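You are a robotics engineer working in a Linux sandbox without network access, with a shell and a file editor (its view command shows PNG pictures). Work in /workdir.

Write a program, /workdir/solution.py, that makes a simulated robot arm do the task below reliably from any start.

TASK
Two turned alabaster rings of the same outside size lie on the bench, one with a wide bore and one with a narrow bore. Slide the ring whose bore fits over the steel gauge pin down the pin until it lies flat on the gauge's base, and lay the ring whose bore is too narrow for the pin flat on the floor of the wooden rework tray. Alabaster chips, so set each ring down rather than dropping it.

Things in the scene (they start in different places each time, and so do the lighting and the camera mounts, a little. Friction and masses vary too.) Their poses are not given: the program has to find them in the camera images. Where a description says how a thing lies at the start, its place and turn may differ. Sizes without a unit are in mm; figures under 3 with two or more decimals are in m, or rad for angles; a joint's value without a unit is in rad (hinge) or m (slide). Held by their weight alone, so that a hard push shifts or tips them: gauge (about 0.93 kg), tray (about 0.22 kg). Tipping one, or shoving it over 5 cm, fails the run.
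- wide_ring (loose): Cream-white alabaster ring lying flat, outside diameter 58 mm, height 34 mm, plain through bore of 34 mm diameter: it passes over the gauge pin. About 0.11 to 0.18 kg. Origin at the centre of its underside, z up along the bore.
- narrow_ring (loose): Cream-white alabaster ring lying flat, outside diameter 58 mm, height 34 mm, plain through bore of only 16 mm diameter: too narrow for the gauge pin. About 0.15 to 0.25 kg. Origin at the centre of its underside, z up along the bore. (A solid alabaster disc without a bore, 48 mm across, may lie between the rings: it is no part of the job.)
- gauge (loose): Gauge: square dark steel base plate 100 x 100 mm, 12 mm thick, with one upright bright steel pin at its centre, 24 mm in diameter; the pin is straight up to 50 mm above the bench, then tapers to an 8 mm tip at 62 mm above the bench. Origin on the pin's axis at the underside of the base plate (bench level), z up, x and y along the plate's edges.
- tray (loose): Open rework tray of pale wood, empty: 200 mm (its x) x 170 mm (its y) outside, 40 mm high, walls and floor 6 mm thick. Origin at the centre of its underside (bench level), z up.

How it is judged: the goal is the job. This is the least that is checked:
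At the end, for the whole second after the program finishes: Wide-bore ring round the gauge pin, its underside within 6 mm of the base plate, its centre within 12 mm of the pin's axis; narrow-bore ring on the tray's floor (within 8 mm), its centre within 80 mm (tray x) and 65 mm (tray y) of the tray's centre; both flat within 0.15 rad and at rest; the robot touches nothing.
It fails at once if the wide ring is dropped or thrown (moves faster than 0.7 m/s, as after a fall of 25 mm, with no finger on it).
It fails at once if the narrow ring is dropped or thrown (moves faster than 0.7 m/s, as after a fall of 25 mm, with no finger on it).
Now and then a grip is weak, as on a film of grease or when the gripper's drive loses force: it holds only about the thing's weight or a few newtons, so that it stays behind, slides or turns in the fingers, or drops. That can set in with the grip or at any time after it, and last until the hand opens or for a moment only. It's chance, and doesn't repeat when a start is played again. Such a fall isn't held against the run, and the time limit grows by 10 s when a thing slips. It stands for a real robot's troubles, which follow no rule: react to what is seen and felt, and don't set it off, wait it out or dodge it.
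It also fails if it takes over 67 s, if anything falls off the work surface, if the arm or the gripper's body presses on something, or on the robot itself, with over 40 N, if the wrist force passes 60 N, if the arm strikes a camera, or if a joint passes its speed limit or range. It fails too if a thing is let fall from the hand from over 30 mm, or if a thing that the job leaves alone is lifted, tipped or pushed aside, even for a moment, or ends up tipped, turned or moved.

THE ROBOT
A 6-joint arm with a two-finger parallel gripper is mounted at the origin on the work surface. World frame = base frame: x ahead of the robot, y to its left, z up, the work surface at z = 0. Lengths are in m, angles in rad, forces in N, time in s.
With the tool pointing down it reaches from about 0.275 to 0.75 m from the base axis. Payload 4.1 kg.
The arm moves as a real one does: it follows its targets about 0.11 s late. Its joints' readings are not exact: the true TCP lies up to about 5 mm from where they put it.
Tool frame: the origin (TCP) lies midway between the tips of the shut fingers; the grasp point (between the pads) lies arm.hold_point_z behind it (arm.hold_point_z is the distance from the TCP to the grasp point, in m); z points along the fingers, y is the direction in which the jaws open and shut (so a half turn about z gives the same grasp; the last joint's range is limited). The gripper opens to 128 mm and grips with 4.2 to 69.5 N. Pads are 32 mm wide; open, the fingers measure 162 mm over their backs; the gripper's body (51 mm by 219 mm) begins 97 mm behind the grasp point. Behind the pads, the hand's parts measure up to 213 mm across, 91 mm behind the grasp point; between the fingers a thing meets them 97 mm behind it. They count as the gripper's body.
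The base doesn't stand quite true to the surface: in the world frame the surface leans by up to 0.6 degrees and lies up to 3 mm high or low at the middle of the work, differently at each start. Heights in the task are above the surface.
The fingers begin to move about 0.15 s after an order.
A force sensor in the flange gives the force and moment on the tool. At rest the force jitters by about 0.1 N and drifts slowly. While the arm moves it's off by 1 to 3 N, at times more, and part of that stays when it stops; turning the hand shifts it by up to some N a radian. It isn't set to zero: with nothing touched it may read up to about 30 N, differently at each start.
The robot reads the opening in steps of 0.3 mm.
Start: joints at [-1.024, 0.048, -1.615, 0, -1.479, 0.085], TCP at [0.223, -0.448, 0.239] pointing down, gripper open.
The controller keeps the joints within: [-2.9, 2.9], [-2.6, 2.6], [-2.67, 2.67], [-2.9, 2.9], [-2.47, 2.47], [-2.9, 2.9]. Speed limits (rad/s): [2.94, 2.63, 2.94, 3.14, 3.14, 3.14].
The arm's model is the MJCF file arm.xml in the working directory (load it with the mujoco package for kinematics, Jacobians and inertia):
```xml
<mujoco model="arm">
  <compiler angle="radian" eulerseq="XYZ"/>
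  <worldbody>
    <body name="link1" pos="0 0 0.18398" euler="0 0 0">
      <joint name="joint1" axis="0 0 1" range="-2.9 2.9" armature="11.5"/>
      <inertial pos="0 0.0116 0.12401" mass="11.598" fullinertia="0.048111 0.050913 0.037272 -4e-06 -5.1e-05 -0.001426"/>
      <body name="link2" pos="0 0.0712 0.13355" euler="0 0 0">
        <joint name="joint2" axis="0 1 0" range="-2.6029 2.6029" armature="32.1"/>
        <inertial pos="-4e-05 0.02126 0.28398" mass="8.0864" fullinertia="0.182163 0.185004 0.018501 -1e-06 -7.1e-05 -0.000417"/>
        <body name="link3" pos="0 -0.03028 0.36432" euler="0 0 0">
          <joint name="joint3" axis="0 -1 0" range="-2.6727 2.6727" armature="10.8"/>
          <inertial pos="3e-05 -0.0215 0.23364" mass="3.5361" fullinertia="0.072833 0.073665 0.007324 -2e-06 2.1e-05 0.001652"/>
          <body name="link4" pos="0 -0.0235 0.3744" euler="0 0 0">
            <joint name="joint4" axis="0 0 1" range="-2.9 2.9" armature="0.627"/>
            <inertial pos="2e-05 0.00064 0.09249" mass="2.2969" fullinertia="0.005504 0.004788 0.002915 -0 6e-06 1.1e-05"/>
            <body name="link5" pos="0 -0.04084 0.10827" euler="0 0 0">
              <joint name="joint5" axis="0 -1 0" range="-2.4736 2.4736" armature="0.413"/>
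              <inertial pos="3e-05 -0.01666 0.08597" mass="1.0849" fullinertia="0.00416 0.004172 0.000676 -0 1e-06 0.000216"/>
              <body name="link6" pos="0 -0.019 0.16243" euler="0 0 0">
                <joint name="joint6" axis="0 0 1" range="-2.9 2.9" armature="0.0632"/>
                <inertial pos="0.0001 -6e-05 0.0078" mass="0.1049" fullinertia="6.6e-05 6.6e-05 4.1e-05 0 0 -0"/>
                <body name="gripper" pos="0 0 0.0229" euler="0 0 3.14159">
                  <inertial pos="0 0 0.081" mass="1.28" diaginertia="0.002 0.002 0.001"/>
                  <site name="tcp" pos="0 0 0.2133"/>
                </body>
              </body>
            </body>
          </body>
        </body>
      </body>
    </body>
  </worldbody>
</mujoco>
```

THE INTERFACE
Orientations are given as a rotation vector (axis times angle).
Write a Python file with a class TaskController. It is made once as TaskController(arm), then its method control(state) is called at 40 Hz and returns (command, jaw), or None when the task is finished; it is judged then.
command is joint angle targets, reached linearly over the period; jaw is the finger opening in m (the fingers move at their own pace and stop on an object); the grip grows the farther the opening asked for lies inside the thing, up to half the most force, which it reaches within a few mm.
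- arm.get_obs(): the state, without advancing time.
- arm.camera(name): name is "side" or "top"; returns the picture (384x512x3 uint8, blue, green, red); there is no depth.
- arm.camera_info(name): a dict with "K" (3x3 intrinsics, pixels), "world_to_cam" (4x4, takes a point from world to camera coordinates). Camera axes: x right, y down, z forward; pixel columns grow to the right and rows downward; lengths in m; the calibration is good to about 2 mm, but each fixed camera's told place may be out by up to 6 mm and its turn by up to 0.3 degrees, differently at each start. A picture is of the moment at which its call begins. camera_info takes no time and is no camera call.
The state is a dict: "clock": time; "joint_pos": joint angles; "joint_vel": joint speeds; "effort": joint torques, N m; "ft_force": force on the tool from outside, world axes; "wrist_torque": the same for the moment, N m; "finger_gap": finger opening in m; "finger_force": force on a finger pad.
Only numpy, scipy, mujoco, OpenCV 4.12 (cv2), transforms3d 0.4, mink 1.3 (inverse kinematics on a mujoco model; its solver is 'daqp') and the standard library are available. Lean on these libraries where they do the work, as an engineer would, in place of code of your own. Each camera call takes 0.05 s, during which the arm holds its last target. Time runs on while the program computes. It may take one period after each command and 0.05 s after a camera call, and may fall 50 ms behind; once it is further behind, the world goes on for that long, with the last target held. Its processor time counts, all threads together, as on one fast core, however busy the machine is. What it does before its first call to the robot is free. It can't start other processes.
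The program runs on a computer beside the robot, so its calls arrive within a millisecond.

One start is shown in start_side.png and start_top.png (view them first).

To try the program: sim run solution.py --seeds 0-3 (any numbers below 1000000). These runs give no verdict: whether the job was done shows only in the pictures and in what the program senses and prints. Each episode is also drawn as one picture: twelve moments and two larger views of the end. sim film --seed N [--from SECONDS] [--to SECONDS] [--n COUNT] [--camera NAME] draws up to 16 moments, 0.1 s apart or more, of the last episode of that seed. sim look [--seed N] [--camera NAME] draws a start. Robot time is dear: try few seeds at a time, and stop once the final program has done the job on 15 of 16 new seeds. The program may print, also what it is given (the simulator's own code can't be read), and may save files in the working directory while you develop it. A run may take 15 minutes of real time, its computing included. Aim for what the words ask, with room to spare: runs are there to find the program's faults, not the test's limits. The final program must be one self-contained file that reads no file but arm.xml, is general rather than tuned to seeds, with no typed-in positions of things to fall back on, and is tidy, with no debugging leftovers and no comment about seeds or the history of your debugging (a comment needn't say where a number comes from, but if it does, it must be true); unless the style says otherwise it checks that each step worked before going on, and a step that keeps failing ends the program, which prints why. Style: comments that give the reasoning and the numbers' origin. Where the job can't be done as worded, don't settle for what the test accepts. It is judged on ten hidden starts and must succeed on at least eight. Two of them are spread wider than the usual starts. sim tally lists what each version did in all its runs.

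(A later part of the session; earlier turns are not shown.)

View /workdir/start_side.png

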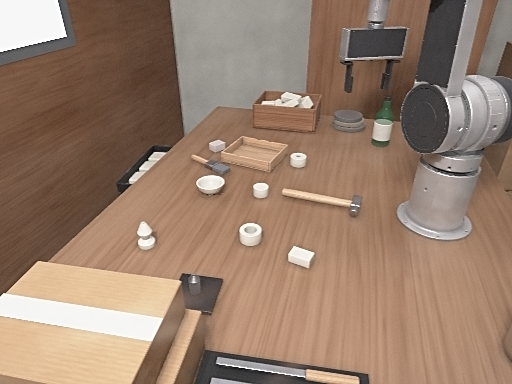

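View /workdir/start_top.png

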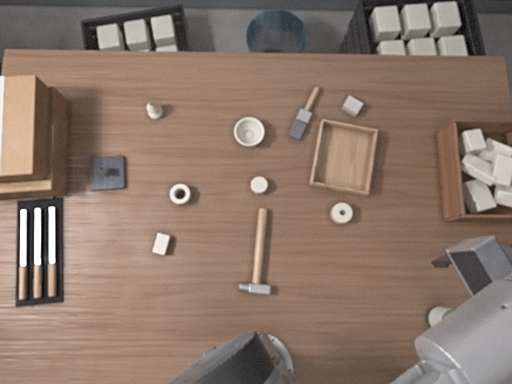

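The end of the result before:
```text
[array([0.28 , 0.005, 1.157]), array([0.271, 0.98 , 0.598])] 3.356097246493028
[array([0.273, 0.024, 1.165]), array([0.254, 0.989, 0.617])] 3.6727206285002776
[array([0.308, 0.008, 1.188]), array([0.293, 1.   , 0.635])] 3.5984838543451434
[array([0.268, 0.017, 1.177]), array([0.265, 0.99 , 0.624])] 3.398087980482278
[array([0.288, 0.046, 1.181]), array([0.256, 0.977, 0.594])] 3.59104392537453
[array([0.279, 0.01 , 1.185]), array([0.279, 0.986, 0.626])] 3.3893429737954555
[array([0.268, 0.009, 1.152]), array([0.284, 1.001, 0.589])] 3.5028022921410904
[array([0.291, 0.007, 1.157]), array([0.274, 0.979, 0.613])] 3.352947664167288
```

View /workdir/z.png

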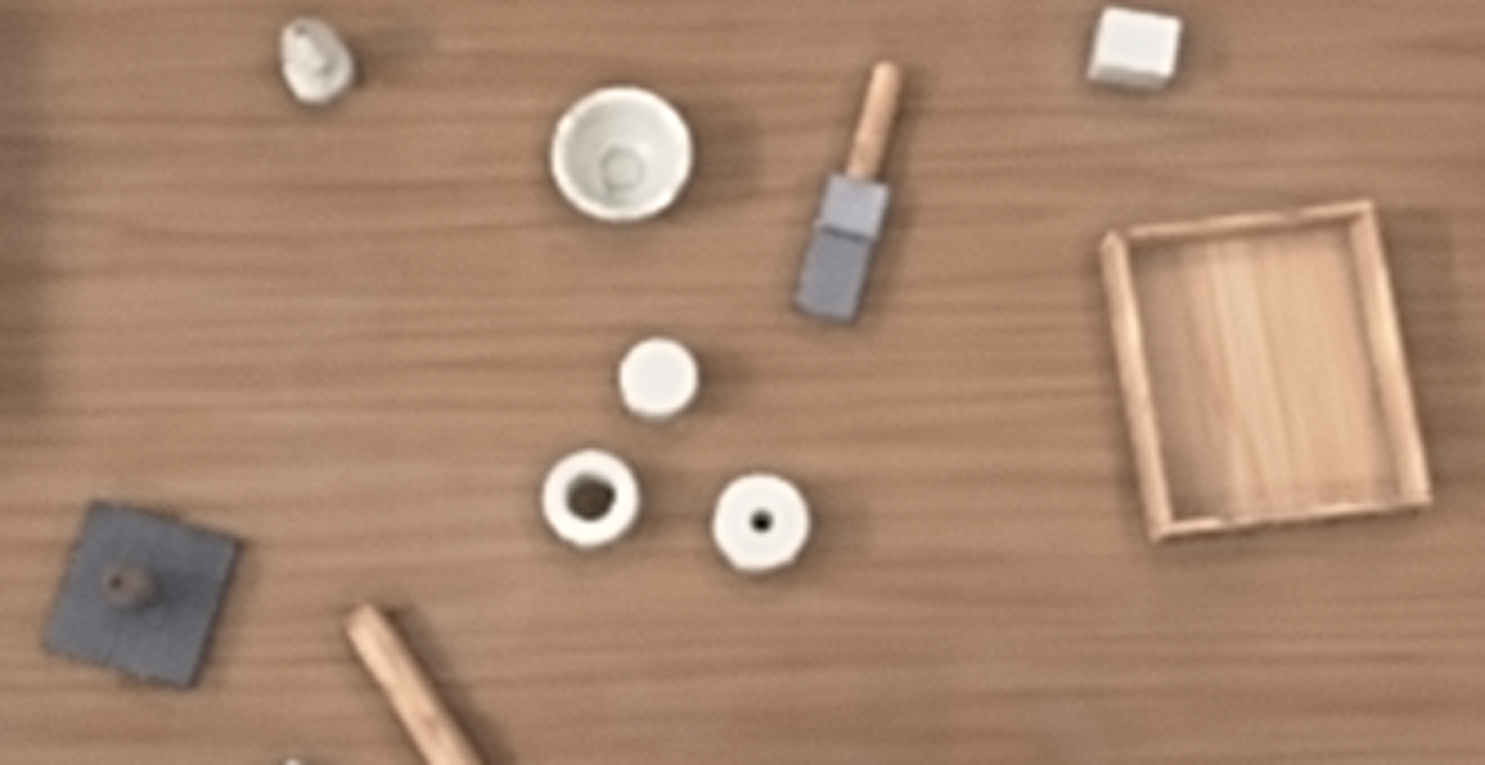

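```bash
cd /workdir; cat > vis.py <<'E'
import numpy as np, cv2
from scipy import ndimage
from scipy.optimize import minimize
RING_R, RING_H = 0.029, 0.034
BORE_R = {"wide": 0.017, "narrow": 0.008}
PLATE_HALF, PLATE_H = 0.050, 0.012
TRAY_HALF, TRAY_H, TRAY_WALL = np.array([0.100, 0.085]), 0.040, 0.006
CELL = 0.002
MAP_X, MAP_Y = np.arange(0.10, 0.86, CELL), np.arange(-0.66, 0.66, CELL)
MAP_XY = np.stack(np.meshgrid(MAP_X, MAP_Y, indexing="ij"), -1)

def rot2(a):
    return np.array([[np.cos(a), -np.sin(a)], [np.sin(a), np.cos(a)]])

def at_height(xy, z):
    xy = np.asarray(xy, float)
    return np.concatenate([xy, np.broadcast_to(z, xy.shape[:-1])[..., None]], -1)

class View:
    def __init__(self, frames, info):
        self.bgr = np.mean(frames, axis=0).astype(np.float32)
        T = np.asarray(info["world_to_cam"])
        self.P = np.asarray(info["K"]) @ T[:3]
        self.eye = np.linalg.inv(T)[:3, 3]
    def project(self, p):
        h = p @ self.P[:, :3].T + self.P[:, 3]
        return h[..., :2] / h[..., 2:]
    def sample(self, img, p):
        uv = self.project(p)
        return ndimage.map_coordinates(img, [uv[..., 1], uv[..., 0]], order=1, mode="nearest")
    def plan(self, img, z, origin=(MAP_X[0], MAP_Y[0]), turn=0.0, shape=MAP_XY.shape[:2]):
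        A = np.zeros((4, 3))
        A[:2, :2] = CELL * rot2(turn)[:, ::-1]
        A[:, 2] = [*origin, z, 1]
        return cv2.warpPerspective(img, self.P @ A, shape[::-1], flags=cv2.INTER_LINEAR | cv2.WARP_INVERSE_MAP, borderMode=cv2.BORDER_REPLICATE)
    def warmth(self):
        b, r = self.bgr[..., 0], self.bgr[..., 2]
        return (r - b) / (r + b + 10)

def peaks(score, count, apart):
    score = score.copy()
    for _ in range(count):
        i, j = np.unravel_index(np.argmax(score), score.shape)
        yield i, j, score[i, j]
        score[max(i - apart, 0):i + apart + 1, max(j - apart, 0):j + apart + 1] = -np.inf

ANG = np.linspace(0, 2 * np.pi, 48, endpoint=False)
CIRCLE = np.c_[np.cos(ANG), np.sin(ANG)]

def ring_outline(view, c):
    """points either side of silhouette"""
    toward = view.eye[:2] - c[:2]
    near = CIRCLE @ toward > 0
    z = np.where(near, 0.0, RING_H)
    return at_height(RING_R * CIRCLE, z), at_height(CIRCLE, 0.0), near

def find_rings(view):
    blue = np.log(view.bgr[..., 0] + 5)
    warm = view.warmth()
    plan = view.plan(blue, RING_H)
    r = np.hypot(*np.mgrid[-20:21, -20:21]) * CELL
    face = ((r > 0.019) & (r < 0.027)).astype(np.float32)
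    around = ((r > 0.032) & (r < 0.040)).astype(np.float32)
    score = cv2.filter2D(plan, -1, face / face.sum() - around / around.sum())
    out = []
    for i, j, s in peaks(score, 20, 12):
        c = at_height(MAP_XY[i, j], 0.0)
        pts, n, near = ring_outline(view, c)
        def cost(d):
            p = c + [*d, 0] + pts
            e = view.sample(blue, p - 0.002 * n) - view.sample(blue, p + 0.002 * n)
            return -np.mean(e * np.where(near, 0.3, 1))
        d = minimize(cost, [0, 0], method="Nelder-Mead", options=dict(initial_simplex=[[0, 0], [.002, 0], [0, .002]], xatol=1e-4, fatol=1)).x
        c[:2] += d
        ring = lambda img, rad: view.sample(img, c + at_height(rad * CIRCLE, RING_H))
        f = ring(blue, 0.023)
        lvl = np.median(f)
        rim = np.percentile(ring(blue, 0.0255) - ring(blue, 0.034), 30)
        out.append(dict(c=c, s=s, rim=rim, even=lvl - np.percentile(f, 10), warm=np.median(ring(warm, 0.023)),
                        core=lvl - np.mean(ring(blue, 0.003)), mid=lvl - np.median(ring(blue, 0.0125))))
    return out
E
cat > t1.py <<'E'
import pickle,numpy as np,time
from vis import *
for s in range(36):
    d=pickle.load(open(f'data/s{s}.pkl','rb')); v=View(d['top'],d['top_i'])
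    t=time.time();o=find_rings(v);t=time.time()-t
    o=[r for r in o if r['core']>0.1 and r['rim']>0.1 and r['even']<0.3]
    print(s,round(t,2))
    for r in o: print('   ',r['c'][:2].round(3),' '.join(f"{k}={r[k]:.2f}" for k in r if k!='c'))
E
python t1.py
```

```text
0 0.25
    [ 0.47  -0.036] s=0.88 rim=0.72 even=0.01 warm=0.03 core=1.49 mid=-0.00
    [0.489 0.072] s=0.85 rim=0.72 even=0.03 warm=0.03 core=1.42 mid=1.01
1 0.19
    [ 0.426 -0.218] s=0.91 rim=0.74 even=0.01 warm=0.04 core=1.75 mid=0.88
    [0.554 0.191] s=0.80 rim=0.67 even=0.01 warm=0.03 core=1.15 mid=0.00
2 0.16
    [0.463 0.058] s=0.89 rim=0.80 even=0.07 warm=0.04 core=1.76 mid=1.26
    [ 0.489 -0.118] s=0.89 rim=0.73 even=0.04 warm=0.04 core=1.29 mid=0.03
3 0.22
    [ 0.556 -0.106] s=0.81 rim=0.73 even=0.01 warm=0.03 core=1.50 mid=1.05
    [0.454 0.187] s=0.79 rim=0.69 even=0.02 warm=0.03 core=1.07 mid=0.00
4 0.29
    [0.647 0.107] s=0.81 rim=0.70 even=0.05 warm=0.04 core=1.59 mid=0.87
    [ 0.599 -0.013] s=0.74 rim=0.64 even=0.03 warm=0.04 core=0.91 mid=0.00
5 0.28
    [0.427 0.198] s=0.95 rim=0.75 even=0.01 warm=0.03 core=1.65 mid=0.00
    [ 0.536 -0.11 ] s=0.91 rim=0.68 even=0.04 warm=0.04 core=1.82 mid=1.14
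6 0.27
    [ 0.461 -0.014] s=0.85 rim=0.72 even=0.02 warm=0.04 core=1.40 mid=1.14
    [0.505 0.223] s=0.79 rim=0.63 even=0.01 warm=0.04 core=0.92 mid=0.00
7 0.28
    [ 0.59  -0.105] s=0.82 rim=0.71 even=0.03 warm=0.03 core=1.46 mid=0.86
    [0.432 0.233] s=0.76 rim=0.61 even=0.02 warm=0.03 core=1.34 mid=-0.00
8 0.29
    [0.419 0.068] s=0.97 rim=0.93 even=0.01 warm=0.04 core=2.01 mid=-0.00
    [ 0.466 -0.243] s=0.82 rim=0.61 even=0.08 warm=0.05 core=1.88 mid=1.05
9 0.28
    [ 0.483 -0.035] s=0.87 rim=0.69 even=0.02 warm=0.04 core=1.76 mid=0.00
    [0.528 0.132] s=0.84 rim=0.65 even=0.01 warm=0.04 core=1.84 mid=1.25
10 0.28
    [ 0.527 -0.124] s=0.87 rim=0.74 even=0.02 warm=0.05 core=1.48 mid=0.98
    [0.581 0.039] s=0.85 rim=0.72 even=0.02 warm=0.04 core=1.14 mid=0.01
11 0.27
    [0.461 0.014] s=0.86 rim=0.67 even=0.01 warm=0.04 core=1.73 mid=1.11
    [ 0.438 -0.238] s=0.85 rim=0.62 even=0.01 warm=0.05 core=1.08 mid=0.00
12 0.26
    [ 0.557 -0.13 ] s=0.82 rim=0.64 even=0.03 warm=0.04 core=1.78 mid=1.04
    [0.492 0.242] s=0.78 rim=0.64 even=0.01 warm=0.04 core=1.03 mid=-0.00
13 0.26
    [0.427 0.129] s=0.86 rim=0.69 even=0.01 warm=0.04 core=1.55 mid=1.31
    [ 0.416 -0.235] s=0.83 rim=0.64 even=0.01 warm=0.04 core=1.12 mid=0.01
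14 0.27
    [ 0.471 -0.116] s=0.99 rim=0.78 even=0.01 warm=0.04 core=2.04 mid=1.46
    [0.614 0.228] s=0.82 rim=0.70 even=0.01 warm=0.03 core=1.14 mid=0.00
15 0.24
    [0.581 0.02 ] s=0.77 rim=0.63 even=0.02 warm=0.05 core=1.40 mid=1.01
    [0.427 0.126] s=0.74 rim=0.59 even=0.01 warm=0.05 core=1.17 mid=-0.00
16 0.25
    [ 0.473 -0.101] s=0.97 rim=0.77 even=0.01 warm=0.03 core=1.45 mid=0.00
    [0.444 0.16 ] s=0.88 rim=0.74 even=0.01 warm=0.03 core=1.96 mid=1.14
17 0.27
    [ 0.392 -0.212] s=0.84 rim=0.71 even=0.02 warm=0.04 core=1.56 mid=1.08
    [0.488 0.142] s=0.82 rim=0.66 even=0.01 warm=0.03 core=1.18 mid=0.00
18 0.22
    [ 0.598 -0.074] s=0.89 rim=0.72 even=0.01 warm=0.03 core=1.31 mid=0.00
    [0.536 0.127] s=0.86 rim=0.70 even=0.01 warm=0.03 core=1.74 mid=1.24
19 0.26
    [ 0.54  -0.202] s=0.80 rim=0.62 even=0.02 warm=0.04 core=0.82 mid=0.01
    [0.509 0.255] s=0.80 rim=0.64 even=0.02 warm=0.05 core=1.54 mid=1.08
20 0.25
    [0.528 0.082] s=0.92 rim=0.77 even=0.03 warm=0.03 core=1.64 mid=1.02
    [ 0.581 -0.053] s=0.89 rim=0.71 even=0.01 warm=0.03 core=0.90 mid=0.01
21 0.25
    [0.514 0.23 ] s=0.81 rim=0.65 even=0.02 warm=0.04 core=1.37 mid=1.13
    [ 0.537 -0.19 ] s=0.79 rim=0.63 even=0.03 warm=0.04 core=0.82 mid=0.02
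22 0.28
    [ 0.492 -0.14 ] s=0.87 rim=0.71 even=0.01 warm=0.03 core=1.79 mid=1.06
    [0.494 0.2  ] s=0.84 rim=0.64 even=0.01 warm=0.03 core=0.89 mid=-0.00
23 0.26
    [ 0.525 -0.175] s=0.85 rim=0.72 even=0.02 warm=0.04 core=0.77 mid=0.02
    [0.628 0.136] s=0.85 rim=0.68 even=0.02 warm=0.03 core=1.91 mid=0.89
24 0.26
    [0.559 0.084] s=0.91 rim=0.76 even=0.02 warm=0.04 core=1.64 mid=1.08
    [ 0.561 -0.045] s=0.91 rim=0.75 even=0.01 warm=0.04 core=1.06 mid=0.01
25 0.24
    [ 0.546 -0.11 ] s=0.78 rim=0.65 even=0.03 warm=0.04 core=1.14 mid=0.01
    [0.538 0.161] s=0.73 rim=0.60 even=0.01 warm=0.04 core=1.35 mid=0.99
26 0.26
    [ 0.581 -0.09 ] s=0.91 rim=0.73 even=0.02 warm=0.04 core=1.11 mid=-0.00
    [0.503 0.189] s=0.84 rim=0.68 even=0.03 warm=0.04 core=1.70 mid=1.23
27 0.27
    [0.397 0.17 ] s=0.90 rim=0.85 even=0.05 warm=0.04 core=1.38 mid=0.02
    [ 0.661 -0.133] s=0.84 rim=0.74 even=0.05 warm=0.04 core=1.32 mid=0.70
28 0.25
    [0.6   0.047] s=0.79 rim=0.70 even=0.04 warm=0.04 core=0.77 mid=0.02
    [ 0.609 -0.087] s=0.79 rim=0.69 even=0.04 warm=0.04 core=1.33 mid=0.98
29 0.25
    [ 0.502 -0.107] s=0.87 rim=0.69 even=0.04 warm=0.03 core=1.67 mid=1.06
    [0.401 0.174] s=0.81 rim=0.73 even=0.04 warm=0.03 core=1.55 mid=0.00
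30 0.17
    [ 0.549 -0.168] s=0.91 rim=0.73 even=0.04 warm=0.04 core=1.73 mid=1.09
    [0.406 0.144] s=0.85 rim=0.66 even=0.01 warm=0.04 core=1.72 mid=-0.00
31 0.17
    [ 0.529 -0.155] s=0.89 rim=0.68 even=0.02 warm=0.03 core=1.07 mid=0.01
    [0.6   0.212] s=0.86 rim=0.73 even=0.04 warm=0.04 core=1.77 mid=0.97
32 0.17
    [0.608 0.078] s=0.91 rim=0.72 even=0.03 warm=0.04 core=1.64 mid=1.00
    [ 0.43  -0.171] s=0.87 rim=0.68 even=0.01 warm=0.04 core=1.20 mid=0.01
33 0.26
    [ 0.508 -0.212] s=0.86 rim=0.63 even=0.01 warm=0.04 core=0.84 mid=0.00
    [0.522 0.116] s=0.85 rim=0.65 even=0.03 warm=0.03 core=1.74 mid=1.18
34 0.17
    [ 0.412 -0.1  ] s=0.84 rim=0.72 even=0.02 warm=0.04 core=1.39 mid=1.19
    [0.516 0.083] s=0.83 rim=0.69 even=0.01 warm=0.04 core=1.30 mid=0.01
35 0.18
    [ 0.627 -0.131] s=0.82 rim=0.70 even=0.02 warm=0.04 core=1.33 mid=0.77
    [0.589 0.029] s=0.78 rim=0.68 even=0.01 warm=0.03 core=0.83 mid=0.01
```

```bash
cd /workdir; cat >> vis.py <<'E'

def rectangle(half, n=14):
    t = np.linspace(-0.85, 0.85, n)
    normals = np.array([[1, 0], [0, 1], [-1, 0], [0, -1]], float)
    pts = np.array([[(u + s * np.array([-u[1], u[0]])) * half for s in t] for u in normals])
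    return pts, np.broadcast_to(normals[:, None], pts.shape)

def polish(cost, start, steps):
    simplex = np.vstack([start, start + np.diag(steps)])
    r = minimize(cost, start, method="Nelder-Mead", options=dict(initial_simplex=simplex, xatol=2e-4, fatol=np.inf))
    return r.x

def find_gauge(view):
    red = np.log(view.bgr[..., 2] + 5)
    warm = view.warmth()
    steel = -red - 3 * warm
    plan = view.plan(steel, PLATE_H)
    r = np.hypot(*np.mgrid[-45:46, -45:46]) * CELL
    face = ((r > 0.025) & (r < 0.048)).astype(np.float32)
    around = ((r > 0.072) & (r < 0.090)).astype(np.float32)
    score = cv2.filter2D(plan, -1, face / face.sum() - around / around.sum())
    pts, normals = rectangle(PLATE_HALF)
    def sides(pose, w=0.003):
        R = rot2(pose[2])
        p, n = pose[:2] + pts @ R.T, normals @ R.T
        z = np.where(np.sum(n * (view.eye[:2] - p), -1) > 0, 0.0, PLATE_H)
        return view.sample(steel, at_height(p - w * n, z)) - view.sample(steel, at_height(p + w * n, z))
    out = []
    for i, j, s in peaks(score, 6, 25):
        pose = max((np.r_[MAP_XY[i, j], a] for a in np.arange(0, np.pi / 2, 0.1)), key=lambda p: sides(p, 0.008).mean())
        for w in (0.008, 0.003):
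            pose = polish(lambda p: -sides(p, w).mean(), pose, [0.003, 0.003, 0.05])
        out.append((np.percentile(sides(pose, 0.004), 30, axis=1).min(), pose))
    return sorted(out, key=lambda o: -o[0])

def find_tray(view):
    light = np.log(view.bgr[..., 1] + 5)
    warm = view.warmth()
    mid = TRAY_HALF - TRAY_WALL / 2
    hx, hy = np.round(mid / CELL).astype(int)
    centre = MAP_XY.mean((0, 1))
    n = 660
    out = []
    for turn in np.radians(np.arange(0, 90, 3)):
        origin = centre - rot2(turn) @ [n / 2 * CELL, n / 2 * CELL]
        plan = view.plan(light, TRAY_H, origin, turn, (n, n))
        rx = np.clip(plan - (np.roll(plan, 4, 0) + np.roll(plan, -4, 0)) / 2, -0.2, 0.2)
        ry = np.clip(plan - (np.roll(plan, 4, 1) + np.roll(plan, -4, 1)) / 2, -0.2, 0.2)
        ax = cv2.dilate(cv2.blur(rx, (75, 1)), np.ones((3, 1)))
        ay = cv2.dilate(cv2.blur(ry, (1, 75)), np.ones((1, 3)))
        for a, b, extra in ((hx, hy, 0), (hy, hx, np.pi / 2)):
            s = [np.roll(ax, a, 0), np.roll(ax, -a, 0), np.roll(ay, b, 1), np.roll(ay, -b, 1)]
            score = np.minimum(np.minimum(s[0], s[1]), np.minimum(s[2], s[3])) + (s[0] + s[1] + s[2] + s[3]) / 4
            for i, j, sc in peaks(score, 2, 30):
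                out.append((sc, np.r_[origin + rot2(turn) @ [i * CELL, j * CELL], turn + extra]))
    out.sort(key=lambda o: -o[0])
    best = out[0]
    second = next(o for o in out if np.linalg.norm(o[1][:2] - best[1][:2]) > 0.03)
    return best, second

def clutter(view):
    light = np.log(view.bgr[..., 1] + 5)
    maps = []
    for img in (light, view.warmth()):
        plan = view.plan(img, 0.020)
        small = cv2.resize(plan, None, fx=0.2, fy=0.2, interpolation=cv2.INTER_AREA)
        bench = cv2.resize(ndimage.median_filter(small, 21), plan.shape[::-1])
        maps.append(cv2.GaussianBlur(plan - bench, (0, 0), 1))
    return (maps[0] > 0.14) | (maps[1] < -0.09)
E
cat > t2.py <<'E'
import pickle,numpy as np,time
from vis import *
ims=[]
for s in range(36):
    d=pickle.load(open(f'data/s{s}.pkl','rb')); v=View(d['top'],d['top_i'])
    t=time.time();g=find_gauge(v);t1=time.time();b,b2=find_tray(v);t2=time.time();cl=clutter(v);t3=time.time()
    print(s,np.round([t1-t,t2-t1,t3-t2],2),g[0][1].round(3),round(g[0][0],2),round(g[1][0],2),'|',b[1].round(3),round(b[0],3),round(b2[0],3),b2[1].round(2))
    im=v.plan(v.bgr,0.02).astype(np.uint8); im[cl]=im[cl]*0.5+np.array([0,120,0])
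    for pose,h in((g[0][1],np.array([.05,.05])),(b[1],TRAY_HALF)):
        p=pose[:2]+(np.array([[1,1],[1,-1],[-1,-1],[-1,1]])*h)@rot2(pose[2]).T
        cv2.polylines(im,[((p-MAP_XY[0,0])/CELL)[:,::-1].astype(np.int32)],True,(0,0,255))
    ims.append(cv2.resize(im[::-1,::-1],None,fx=.7,fy=.7,interpolation=cv2.INTER_AREA))
cv2.imwrite('z.png',np.vstack([np.hstack(ims[i*4:i*4+4]) for i in range(9)]))
E
python t2.py
```

View /workdir/z.png

```text
0 [0.44 0.49 0.18] [0.436 0.36  1.275] 0.48 0.0 | [ 0.557 -0.365  0.105] 0.397 0.276 [ 1.07 -0.46  0.05]
1 [0.53 0.47 0.18] [ 0.59  -0.353  0.282] 0.54 0.01 | [0.446 0.407 3.089] 0.4 0.254 [ 1.07 -0.54  0.05]
2 [0.49 0.51 0.17] [0.39  0.41  1.326] 0.4 0.02 | [ 0.454 -0.299  2.985] 0.385 0.255 [ 1.03 -0.55  0.  ]
3 [0.51 0.47 0.17] [ 0.601 -0.279  0.061] 0.56 0.0 | [0.596 0.351 2.985] 0.329 0.268 [ 1.08 -0.47  0.05]
4 [0.5  0.49 0.18] [ 0.471 -0.274  1.323] 0.59 0.0 | [0.518 0.429 3.037] 0.253 0.236 [ 1.02 -0.4   0.1 ]
5 [0.41 0.47 0.18] [ 0.513 -0.438  1.447] 0.45 0.02 | [0.571 0.327 2.932] 0.4 0.282 [0.37 0.65 0.1 ]
6 [0.37 0.43 0.14] [ 0.587 -0.313  1.493] 0.49 0.01 | [0.583 0.408 3.089] 0.4 0.241 [ 1.08 -0.46  0.05]
7 [0.46 0.56 0.18] [ 0.486 -0.382  1.412] 0.69 -0.0 | [0.553 0.405 0.105] 0.359 0.269 [ 1.01 -0.57  1.57]
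8 [0.46 0.52 0.17] [0.529 0.405 0.172] 0.54 0.01 | [ 0.475 -0.429  3.089] 0.344 0.258 [ 1.07 -0.46  0.05]
9 [0.51 0.53 0.19] [ 0.558 -0.281  0.157] 0.59 0.03 | [0.564 0.397 0.157] 0.397 0.237 [ 1.02 -0.47  1.62]
10 [0.53 0.5  0.18] [ 0.477 -0.357  1.363] 0.57 0.02 | [0.638 0.302 0.157] 0.384 0.248 [ 1.07 -0.46  0.05]
11 [0.48 0.51 0.16] [0.473 0.248 1.3  ] 0.56 0.02 | [ 0.413 -0.406  2.985] 0.4 0.268 [ 1.01 -0.48  1.62]
12 [0.45 0.49 0.17] [0.542 0.397 1.398] 0.62 -0.0 | [ 0.412 -0.373  2.985] 0.4 0.26 [0.37 0.65 0.05]
13 [0.46 0.46 0.17] [0.656 0.256 1.431] 0.26 0.0 | [ 0.59  -0.288  2.932] 0.4 0.244 [1.01 0.45 1.68]
14 [0.43 0.52 0.18] [ 0.565 -0.417  0.208] 0.63 -0.0 | [0.428 0.269 0.105] 0.4 0.268 [0.99 0.45 1.73]
15 [0.46 0.5  0.18] [ 0.447 -0.414  1.296] 0.5 0.04 | [0.428 0.406 3.089] 0.398 0.238 [1.01 0.31 1.73]
16 [0.33 0.54 0.18] [0.558 0.282 1.488] 0.29 0.01 | [ 0.584 -0.266  0.157] 0.4 0.255 [ 1.06 -0.48  1.68]
17 [0.52 0.5  0.17] [0.514 0.356 1.489] 0.53 0.53 | [ 0.42  -0.407  0.052] 0.4 0.233 [ 1.07 -0.54  0.05]
18 [0.53 0.57 0.18] [ 0.487 -0.658 -0.089] 0.03 0.03 | [ 0.595 -0.321  0.   ] 0.4 0.269 [ 1.08 -0.46  0.05]
19 [0.44 0.5  0.19] [ 0.494 -0.365  1.32 ] 0.6 0.03 | [0.417 0.414 0.052] 0.398 0.226 [ 1.08 -0.45  0.05]
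20 [0.49 0.54 0.2 ] [0.446 0.249 0.002] 0.46 0.0 | [ 0.43  -0.369  0.209] 0.399 0.233 [ 1.08 -0.46  0.05]
21 [0.41 0.57 0.19] [0.512 0.384 1.324] 0.32 -0.0 | [ 0.549 -0.354  2.985] 0.394 0.198 [ 1.08 -0.53  1.62]
22 [0.47 0.49 0.18] [0.622 0.278 0.091] 0.67 0.0 | [ 0.511 -0.323  0.105] 0.4 0.271 [1.01 0.3  1.73]
23 [0.48 0.51 0.19] [0.603 0.343 1.347] 0.59 0.0 | [ 0.474 -0.338  3.037] 0.379 0.245 [ 1.08 -0.47  0.05]
24 [0.57 0.51 0.16] [ 0.477 -0.377  0.019] 0.54 0.01 | [0.455 0.424 2.985] 0.391 0.254 [ 1.05 -0.42  1.68]
25 [0.51 0.61 0.19] [0.535 0.306 1.507] 0.43 -0.0 | [ 0.508 -0.259  0.105] 0.4 0.253 [1.01 0.4  0.1 ]
26 [0.5  0.66 0.18] [ 0.461 -0.224  0.118] 0.54 0.02 | [0.4   0.356 2.985] 0.4 0.253 [0.99 0.45 1.73]
27 [0.45 0.57 0.18] [ 0.501 -0.337  1.467] 0.66 0.02 | [0.558 0.383 3.037] 0.369 0.238 [ 1.02 -0.45  1.68]
28 [0.53 0.54 0.19] [0.464 0.286 1.306] 0.61 0.0 | [ 0.452 -0.25   0.209] 0.374 0.239 [ 1.08 -0.46  0.05]
29 [0.5  0.52 0.16] [0.38  0.294 1.435] 0.44 -0.01 | [ 0.406 -0.25   3.089] 0.4 0.2 [0.36 0.63 1.68]
30 [0.43 0.54 0.16] [0.48  0.291 0.049] 0.45 0.03 | [ 0.503 -0.387  2.985] 0.4 0.262 [0.36 0.64 0.1 ]
31 [0.48 0.51 0.18] [ 0.516 -0.282 -0.017] 0.42 0.0 | [0.526 0.43  3.037] 0.375 0.26 [ 1.04 -0.56  0.  ]
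32 [0.52 0.53 0.2 ] [ 0.695 -0.062  0.331] 0.01 -0.0 | [ 0.588 -0.328  0.052] 0.39 0.199 [ 1.02 -0.62  3.09]
33 [0.54 0.56 0.16] [0.486 0.429 1.421] 0.45 -0.01 | [ 0.555 -0.429  0.   ] 0.363 0.243 [1.01 0.61 0.05]
34 [0.43 0.53 0.21] [0.412 0.361 0.099] 0.39 -0.0 | [ 0.613 -0.245  0.157] 0.4 0.227 [ 1.07 -0.46  0.05]
35 [0.49 0.57 0.19] [ 0.46  -0.424  0.276] 0.5 0.01 | [0.576 0.269 0.157] 0.4 0.254 [ 1.07 -0.45  0.05]
```

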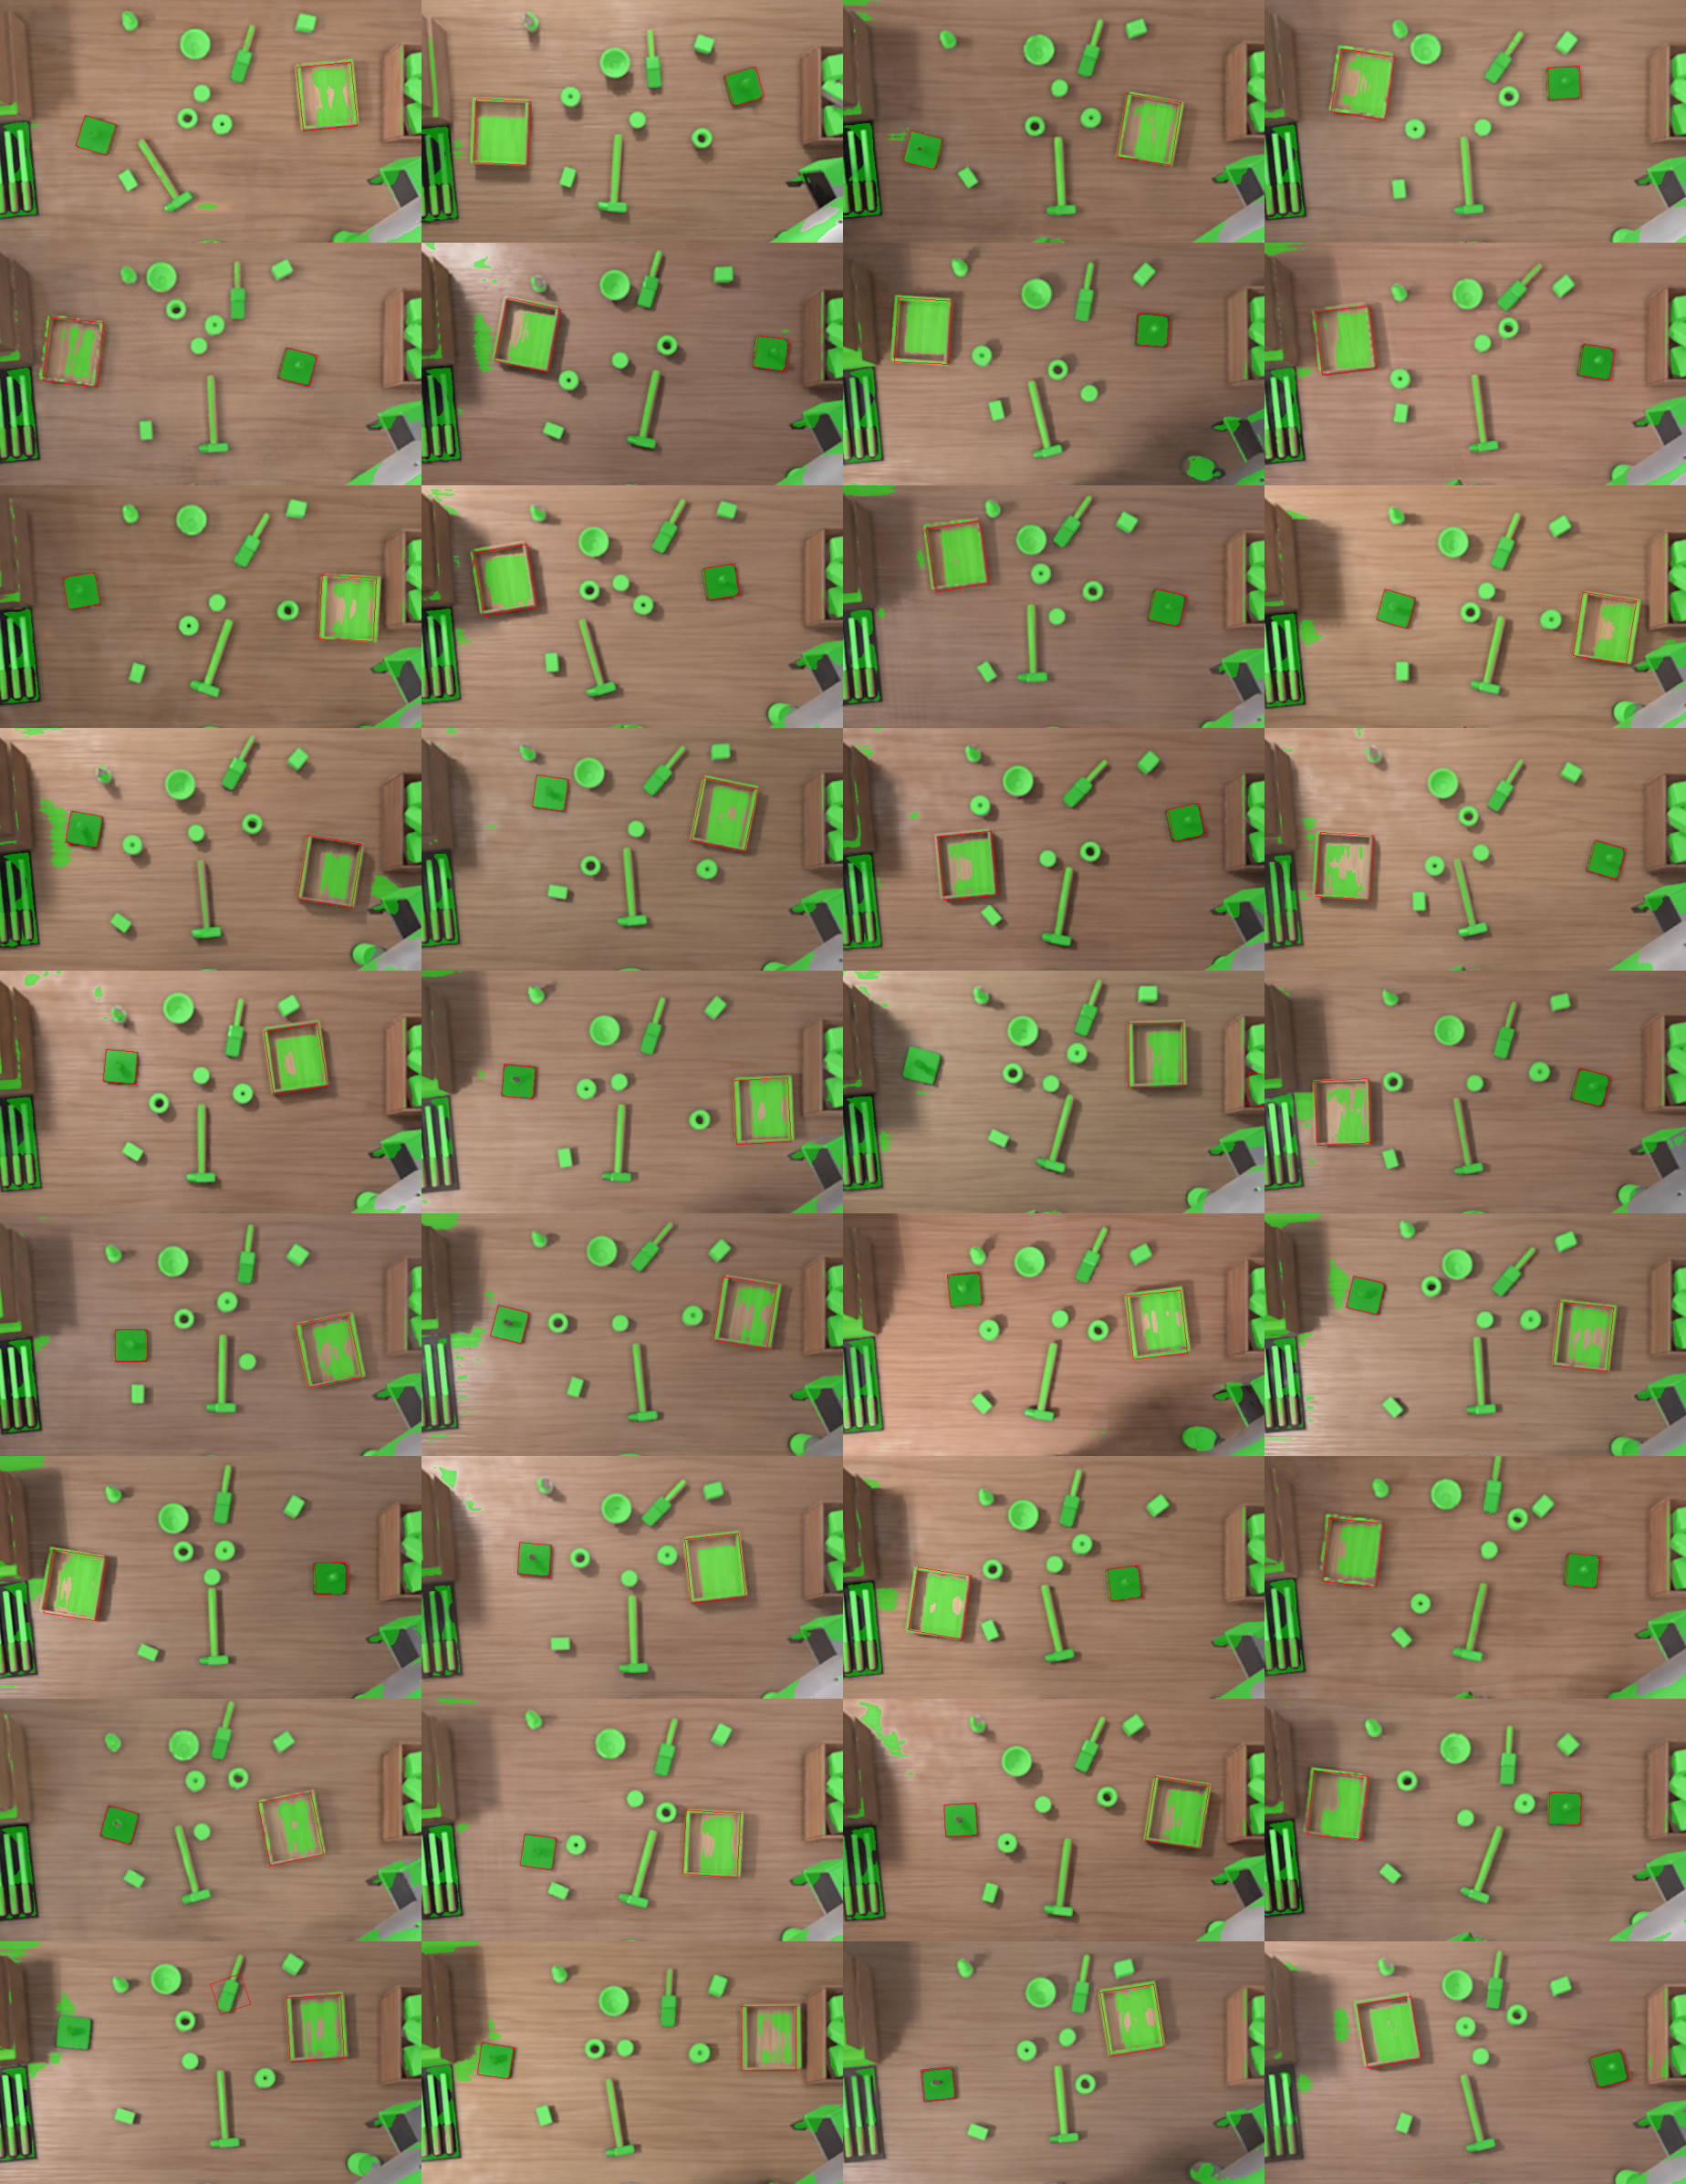

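```bash
cd /workdir; python - <<'E'
s=open('vis.py').read()
a=s.index('def find_gauge'); b=s.index('def clutter')
s=s[:a]+'''
def find_rectangle(view, img, z, half, response):
    centre, n = np.array([0.50, 0.0]), 660
    grid = (np.stack(np.mgrid[:n, :n], -1) - n / 2) * CELL
    hx, hy = np.round(half / CELL).astype(int)
    length = int(1.8 * min(hx, hy)) | 1
    found = []
    for turn in np.radians(np.arange(0, 90, 3)):
        R = rot2(turn)
        plan = view.plan(img, z, centre + R @ grid[0, 0], turn, (n, n))
        sides = []
        for axis, size in ((0, (length, 1)), (1, (1, length))):
            before, after = np.roll(plan, 3, axis), np.roll(plan, -3, axis)
            sides.append([cv2.dilate(cv2.blur(r, size), np.ones((3, 3))) for r in (response(after, plan, before), response(before, plan, after))])
        for a, b, extra in ((hx, hy, 0), (hy, hx, np.pi / 2)):
            s = np.array([np.roll(sides[0][0], a, 0), np.roll(sides[0][1], -a, 0), np.roll(sides[1][0], b, 1), np.roll(sides[1][1], -b, 1)])
            for i, j, score in peaks((s.min(0) + s.mean(0)) / 2, 4, 30):
                xy = centre + R @ grid[i, j]
                if xy[0] > 0.1 and np.hypot(*xy) < 0.82:
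                    found.append((score, np.r_[xy, turn + extra]))
    found.sort(key=lambda o: -o[0])
    best = found[0]
    second = next((o for o in found if np.linalg.norm(o[1][:2] - best[1][:2]) > 0.03),(0,np.zeros(3)))
    return best, second

def find_gauge(view):
    steel = -np.log(view.bgr[..., 2] + 5) - 3 * view.warmth()
    (sc, pose), sec = find_rectangle(view, steel, PLATE_H / 2, np.full(2, PLATE_HALF), lambda i, m, o: np.clip(i - o, -0.5, 0.5))
    pts, normals = rectangle(PLATE_HALF)
    def sides(pose, w=0.003):
        R = rot2(pose[2])
        p, n = pose[:2] + pts @ R.T, normals @ R.T
        z = np.where(np.sum(n * (view.eye[:2] - p), -1) > 0, 0.0, PLATE_H)
        return view.sample(steel, at_height(p - w * n, z)) - view.sample(steel, at_height(p + w * n, z))
    for w in (0.008, 0.003):
        pose = polish(lambda p: -sides(p, w).mean(), pose, [0.003, 0.003, 0.05])
    return [(sc,pose),sec]

def find_tray(view):
    light = np.log(view.bgr[..., 1] + 5)
    return find_rectangle(view, light, TRAY_H, TRAY_HALF - TRAY_WALL / 2, lambda i, m, o: np.clip(m - (i + o) / 2, -0.25, 0.25))

'''+s[b:]
open('vis.py','w').write(s)
E
python t2.py
cat > exp1.py <<'E'
import sys; sys.path.insert(0,'/workdir')
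E
cat vis.py > exp1.py; cat >> exp1.py <<'E'
import mujoco, mink, pickle
class TaskController:
    def __init__(s, arm):
        s.arm=arm; s.m=mujoco.MjModel.from_xml_path('arm.xml'); s.cfg=mink.Configuration(s.m); s.meas=mink.Configuration(s.m)
        s.task=mink.FrameTask('tcp','site',1.0,1.0); s.log=[]; s.pics={}; s.tag=''
        s.g=s.run()
    def control(s, st):
        s.st=st
        try: next(s.g)
        except StopIteration:
            pickle.dump((s.log,s.pics),open('exp.pkl','wb')); return None
        c,n=np.cos(s.yaw),np.sin(s.yaw)
        R=np.array([[-n,c,0],[c,n,0],[0,0,-1]])
        s.task.set_target(mink.SE3.from_rotation_and_translation(mink.SO3.from_matrix(R),s.pos))
        for _ in range(2): s.cfg.integrate_inplace(mink.solve_ik(s.cfg,[s.task],1.0,'daqp',damping=1e-6),1.0)
        s.meas.update(st['joint_pos'])
        s.log.append(dict(st,tag=s.tag,cmd=s.pos.copy(),tcp=s.meas.get_transform_frame_to_world('tcp','site').translation()))
        return s.cfg.q.copy(), s.jaw
    def look(s,c,n=2): 
        f=[s.arm.camera(c) for _ in range(n)]; s.pics[s.tag+c]=(f,s.arm.camera_info(c),s.pos.copy(),s.yaw); return View(f,s.arm.camera_info(c))
    def move(s,p,T,yaw=None):
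        p0,y0=s.pos.copy(),s.yaw; y1=y0 if yaw is None else yaw
        for u in np.linspace(0,1,int(T*40)+1)[1:]:
            w=u**3*(10-15*u+6*u*u); s.pos=p0+w*(np.array(p)-p0); s.yaw=y0+w*(y1-y0); yield
    def wait(s,T):
        for _ in range(int(T*40)): yield
    def down(s,z,v,F):
        f=[]
        for _ in range(8): f.append(s.st['ft_force']); yield
        f0=np.mean(f,0)
        while s.pos[2]>z and np.linalg.norm(s.st['ft_force']-f0)<F:
            s.pos=s.pos-[0,0,v/40]; yield
        yield from s.wait(0.5)
    def run(s):
        s.cfg.update(s.st['joint_pos']); T=s.cfg.get_transform_frame_to_world('tcp','site'); s.pos=T.translation().copy(); y=T.rotation().as_matrix()[:,1]; s.yaw=np.arctan2(y[1],y[0]); s.jaw=0.1
        print(s.yaw)
        v=s.look('top'); s.look('side')
        rings=[r for r in find_rings(v) if r['core']>0.3 and r['rim']>0.3 and r['even']<0.3]
        w=[r for r in rings if r['mid']>0.3][0]['c']; n=[r for r in rings if r['mid']<0.3][0]['c']; g=find_gauge(v)[0][1]; t=find_tray(v)[0][1]
        print(w,n,g,t,s.arm.get_obs()['clock'])
        yw=np.round(s.yaw/np.pi)*np.pi
        for name,c,d,zz in(('w',w,g,0.10),('n',n,t,0.08)):
            s.tag=name+'go'; yield from s.move([c[0],c[1],0.11],2,yw)
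            yield from s.move([c[0],c[1],0.05],.7);yield from s.wait(.3)
            s.tag=name+'down'; yield from s.down(0.01,0.03,8)
            s.tag=name+'close'
            for j in np.linspace(0.1,0.045,24): s.jaw=j; yield
            yield from s.wait(.6); s.look('top'); s.look('side')
            s.tag=name+'lift'; yield from s.move([c[0],c[1],0.10],1); yield from s.wait(.5); s.look('top'); s.look('side')
            s.tag=name+'carry'; yield from s.move([d[0],d[1],0.10],1.8);yield from s.move([d[0],d[1],0.085],.5); yield from s.wait(.4); s.look('top'); s.look('side')
            s.tag=name+'set'; yield from s.down(0.005,0.015,5); s.look('top'); s.look('side')
            s.tag=name+'open'; s.jaw=0.1; yield from s.wait(.7)
            yield from s.move([d[0],d[1],0.11],1)
        s.tag='end'; yield from s.move([0.3,-0.35,0.22],2);s.look('top'); s.look('side')
E
sim run exp1.py --seeds 1
```

```text
0 [0.94 0.94 0.19] [0.436 0.36  1.275] 0.5 0.26 | [ 0.558 -0.364  0.105] 0.223 0.089 [0.37 0.64 1.62]
1 [0.94 0.9  0.18] [ 0.59  -0.353  0.282] 0.5 0.25 | [0.445 0.407 3.089] 0.242 0.137 [0.35 0.64 1.68]
2 [0.92 1.   0.16] [0.39  0.41  1.326] 0.5 0.29 | [ 0.451 -0.296  2.985] 0.217 0.112 [0.38 0.64 0.1 ]
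3 [0.98 0.95 0.2 ] [ 0.601 -0.279  0.061] 0.5 0.27 | [0.598 0.353 2.985] 0.182 0.108 [0.35 0.63 1.68]
4 [1.06 1.   0.19] [ 0.471 -0.274  1.323] 0.5 0.27 | [0.52  0.43  2.985] 0.145 0.118 [0.37 0.65 0.1 ]
5 [1.01 0.86 0.18] [ 0.513 -0.437  1.446] 0.5 0.28 | [0.572 0.33  2.932] 0.248 0.161 [0.37 0.65 0.05]
6 [0.97 0.97 0.17] [ 0.587 -0.313 -0.077] 0.5 0.26 | [0.579 0.408 3.089] 0.223 0.105 [0.37 0.64 0.05]
7 [0.99 0.88 0.16] [ 0.486 -0.382  1.412] 0.5 0.26 | [0.554 0.408 0.105] 0.182 0.088 [0.25 0.62 1.68]
8 [0.93 0.83 0.15] [0.529 0.405 0.172] 0.5 0.26 | [ 0.473 -0.431  3.089] 0.195 0.095 [0.37 0.63 1.68]
9 [0.91 0.92 0.17] [ 0.558 -0.281  0.157] 0.5 0.29 | [0.564 0.399 0.157] 0.238 0.117 [0.38 0.65 0.1 ]
10 [0.96 0.8  0.17] [ 0.477 -0.357  1.363] 0.5 0.28 | [0.639 0.301 0.157] 0.204 0.086 [ 0.51 -0.64  1.68]
11 [0.75 0.93 0.18] [0.473 0.248 1.3  ] 0.5 0.26 | [ 0.411 -0.409  2.985] 0.248 0.104 [0.36 0.63 1.68]
12 [0.99 0.99 0.17] [0.542 0.397 1.398] 0.5 0.3 | [ 0.411 -0.371  2.985] 0.244 0.135 [0.36 0.63 1.68]
13 [1.   0.9  0.18] [0.656 0.256 1.431] 0.47 0.27 | [ 0.589 -0.283  2.932] 0.243 0.087 [ 0.51 -0.63  1.62]
14 [0.94 0.84 0.16] [ 0.565 -0.417  0.208] 0.5 0.3 | [0.429 0.27  0.105] 0.25 0.109 [0.43 0.23 0.  ]
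15 [0.95 0.96 0.18] [ 0.447 -0.414  1.296] 0.5 0.27 | [0.427 0.406 3.089] 0.216 0.086 [0.35 0.64 1.68]
16 [0.93 0.84 0.14] [0.558 0.282 1.488] 0.49 0.29 | [ 0.585 -0.266  0.157] 0.25 0.136 [0.37 0.63 0.1 ]
17 [0.96 0.85 0.17] [ 0.514  0.356 -0.082] 0.5 0.28 | [ 0.423 -0.409  0.052] 0.248 0.079 [ 0.49 -0.58  1.68]
18 [0.87 0.87 0.18] [0.562 0.415 1.306] 0.3 0.28 | [ 0.596 -0.32   0.   ] 0.248 0.125 [0.37 0.65 0.1 ]
19 [0.87 0.85 0.18] [ 0.494 -0.365  1.32 ] 0.5 0.31 | [0.414 0.41  0.   ] 0.215 0.106 [0.36 0.64 1.68]
20 [0.85 0.89 0.18] [0.446 0.249 0.002] 0.5 0.25 | [ 0.43  -0.373  0.209] 0.224 0.085 [0.39 0.64 0.1 ]
21 [0.91 0.83 0.16] [0.512 0.384 1.324] 0.48 0.27 | [ 0.549 -0.356  2.985] 0.216 0.075 [0.27 0.62 0.1 ]
22 [0.92 0.8  0.19] [0.622 0.278 0.091] 0.5 0.3 | [ 0.512 -0.325  0.105] 0.241 0.098 [0.37 0.64 0.1 ]
23 [0.93 0.84 0.18] [0.603 0.343 1.345] 0.5 0.28 | [ 0.473 -0.337  3.037] 0.229 0.087 [0.38 0.63 0.05]
24 [0.91 0.91 0.16] [ 0.477 -0.377  0.02 ] 0.5 0.28 | [0.457 0.43  2.985] 0.24 0.104 [0.36 0.64 1.68]
25 [0.97 0.93 0.18] [0.535 0.306 1.507] 0.5 0.28 | [ 0.509 -0.258  0.105] 0.249 0.109 [0.35 0.63 1.68]
26 [0.84 0.82 0.18] [ 0.461 -0.224  0.118] 0.5 0.28 | [0.398 0.356 2.985] 0.245 0.101 [0.36 0.65 0.1 ]
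27 [0.89 0.97 0.18] [ 0.501 -0.337 -0.103] 0.5 0.28 | [0.559 0.386 3.037] 0.201 0.08 [0.37 0.63 1.62]
28 [0.83 0.91 0.18] [0.464 0.286 1.306] 0.5 0.25 | [ 0.453 -0.249  0.209] 0.198 0.099 [0.35 0.64 1.68]
29 [0.95 0.73 0.15] [0.379 0.294 1.435] 0.5 0.26 | [ 0.405 -0.249  3.089] 0.243 0.103 [0.36 0.63 1.68]
30 [0.77 0.73 0.14] [0.479 0.291 0.049] 0.5 0.28 | [ 0.502 -0.385  2.985] 0.25 0.13 [0.35 0.63 1.68]
31 [0.76 0.78 0.17] [ 0.515 -0.282 -0.014] 0.5 0.27 | [0.526 0.433 2.985] 0.204 0.087 [0.37 0.63 1.62]
32 [0.82 0.8  0.18] [0.575 0.429 1.481] 0.32 0.31 | [ 0.587 -0.328  0.052] 0.221 0.085 [0.36 0.64 1.62]
33 [0.82 0.86 0.16] [0.486 0.429 1.42 ] 0.5 0.24 | [ 0.558 -0.432  0.   ] 0.194 0.1 [ 0.51 -0.64  1.68]
34 [0.86 0.85 0.17] [0.412 0.362 0.1  ] 0.5 0.26 | [ 0.613 -0.241  0.157] 0.237 0.093 [0.37 0.65 0.05]
35 [0.87 0.83 0.17] [ 0.46  -0.424  0.276] 0.5 0.29 | [0.577 0.269 0.157] 0.243 0.091 [ 0.51 -0.63  1.68]
seed 1: ran (41.1 s, 0.97 s of it while the program computed)
  peaks (forces smoothed over 0.04 s; joint_speed as a share of its limit): {'wrist_N': 24.14, 'joint_speed': 0.66}
  printed:
    -2.679805568704773
    [ 0.42583059 -0.21835971  0.        ] [0.55427576 0.19116693 0.        ] [ 0.58961086 -0.3526848   0.27730166] [0.44524788 0.40742386 3.08923278] 1.1167
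seed 1 drawn, picture: /workdir/pics/film_41_1.png
1 run
```

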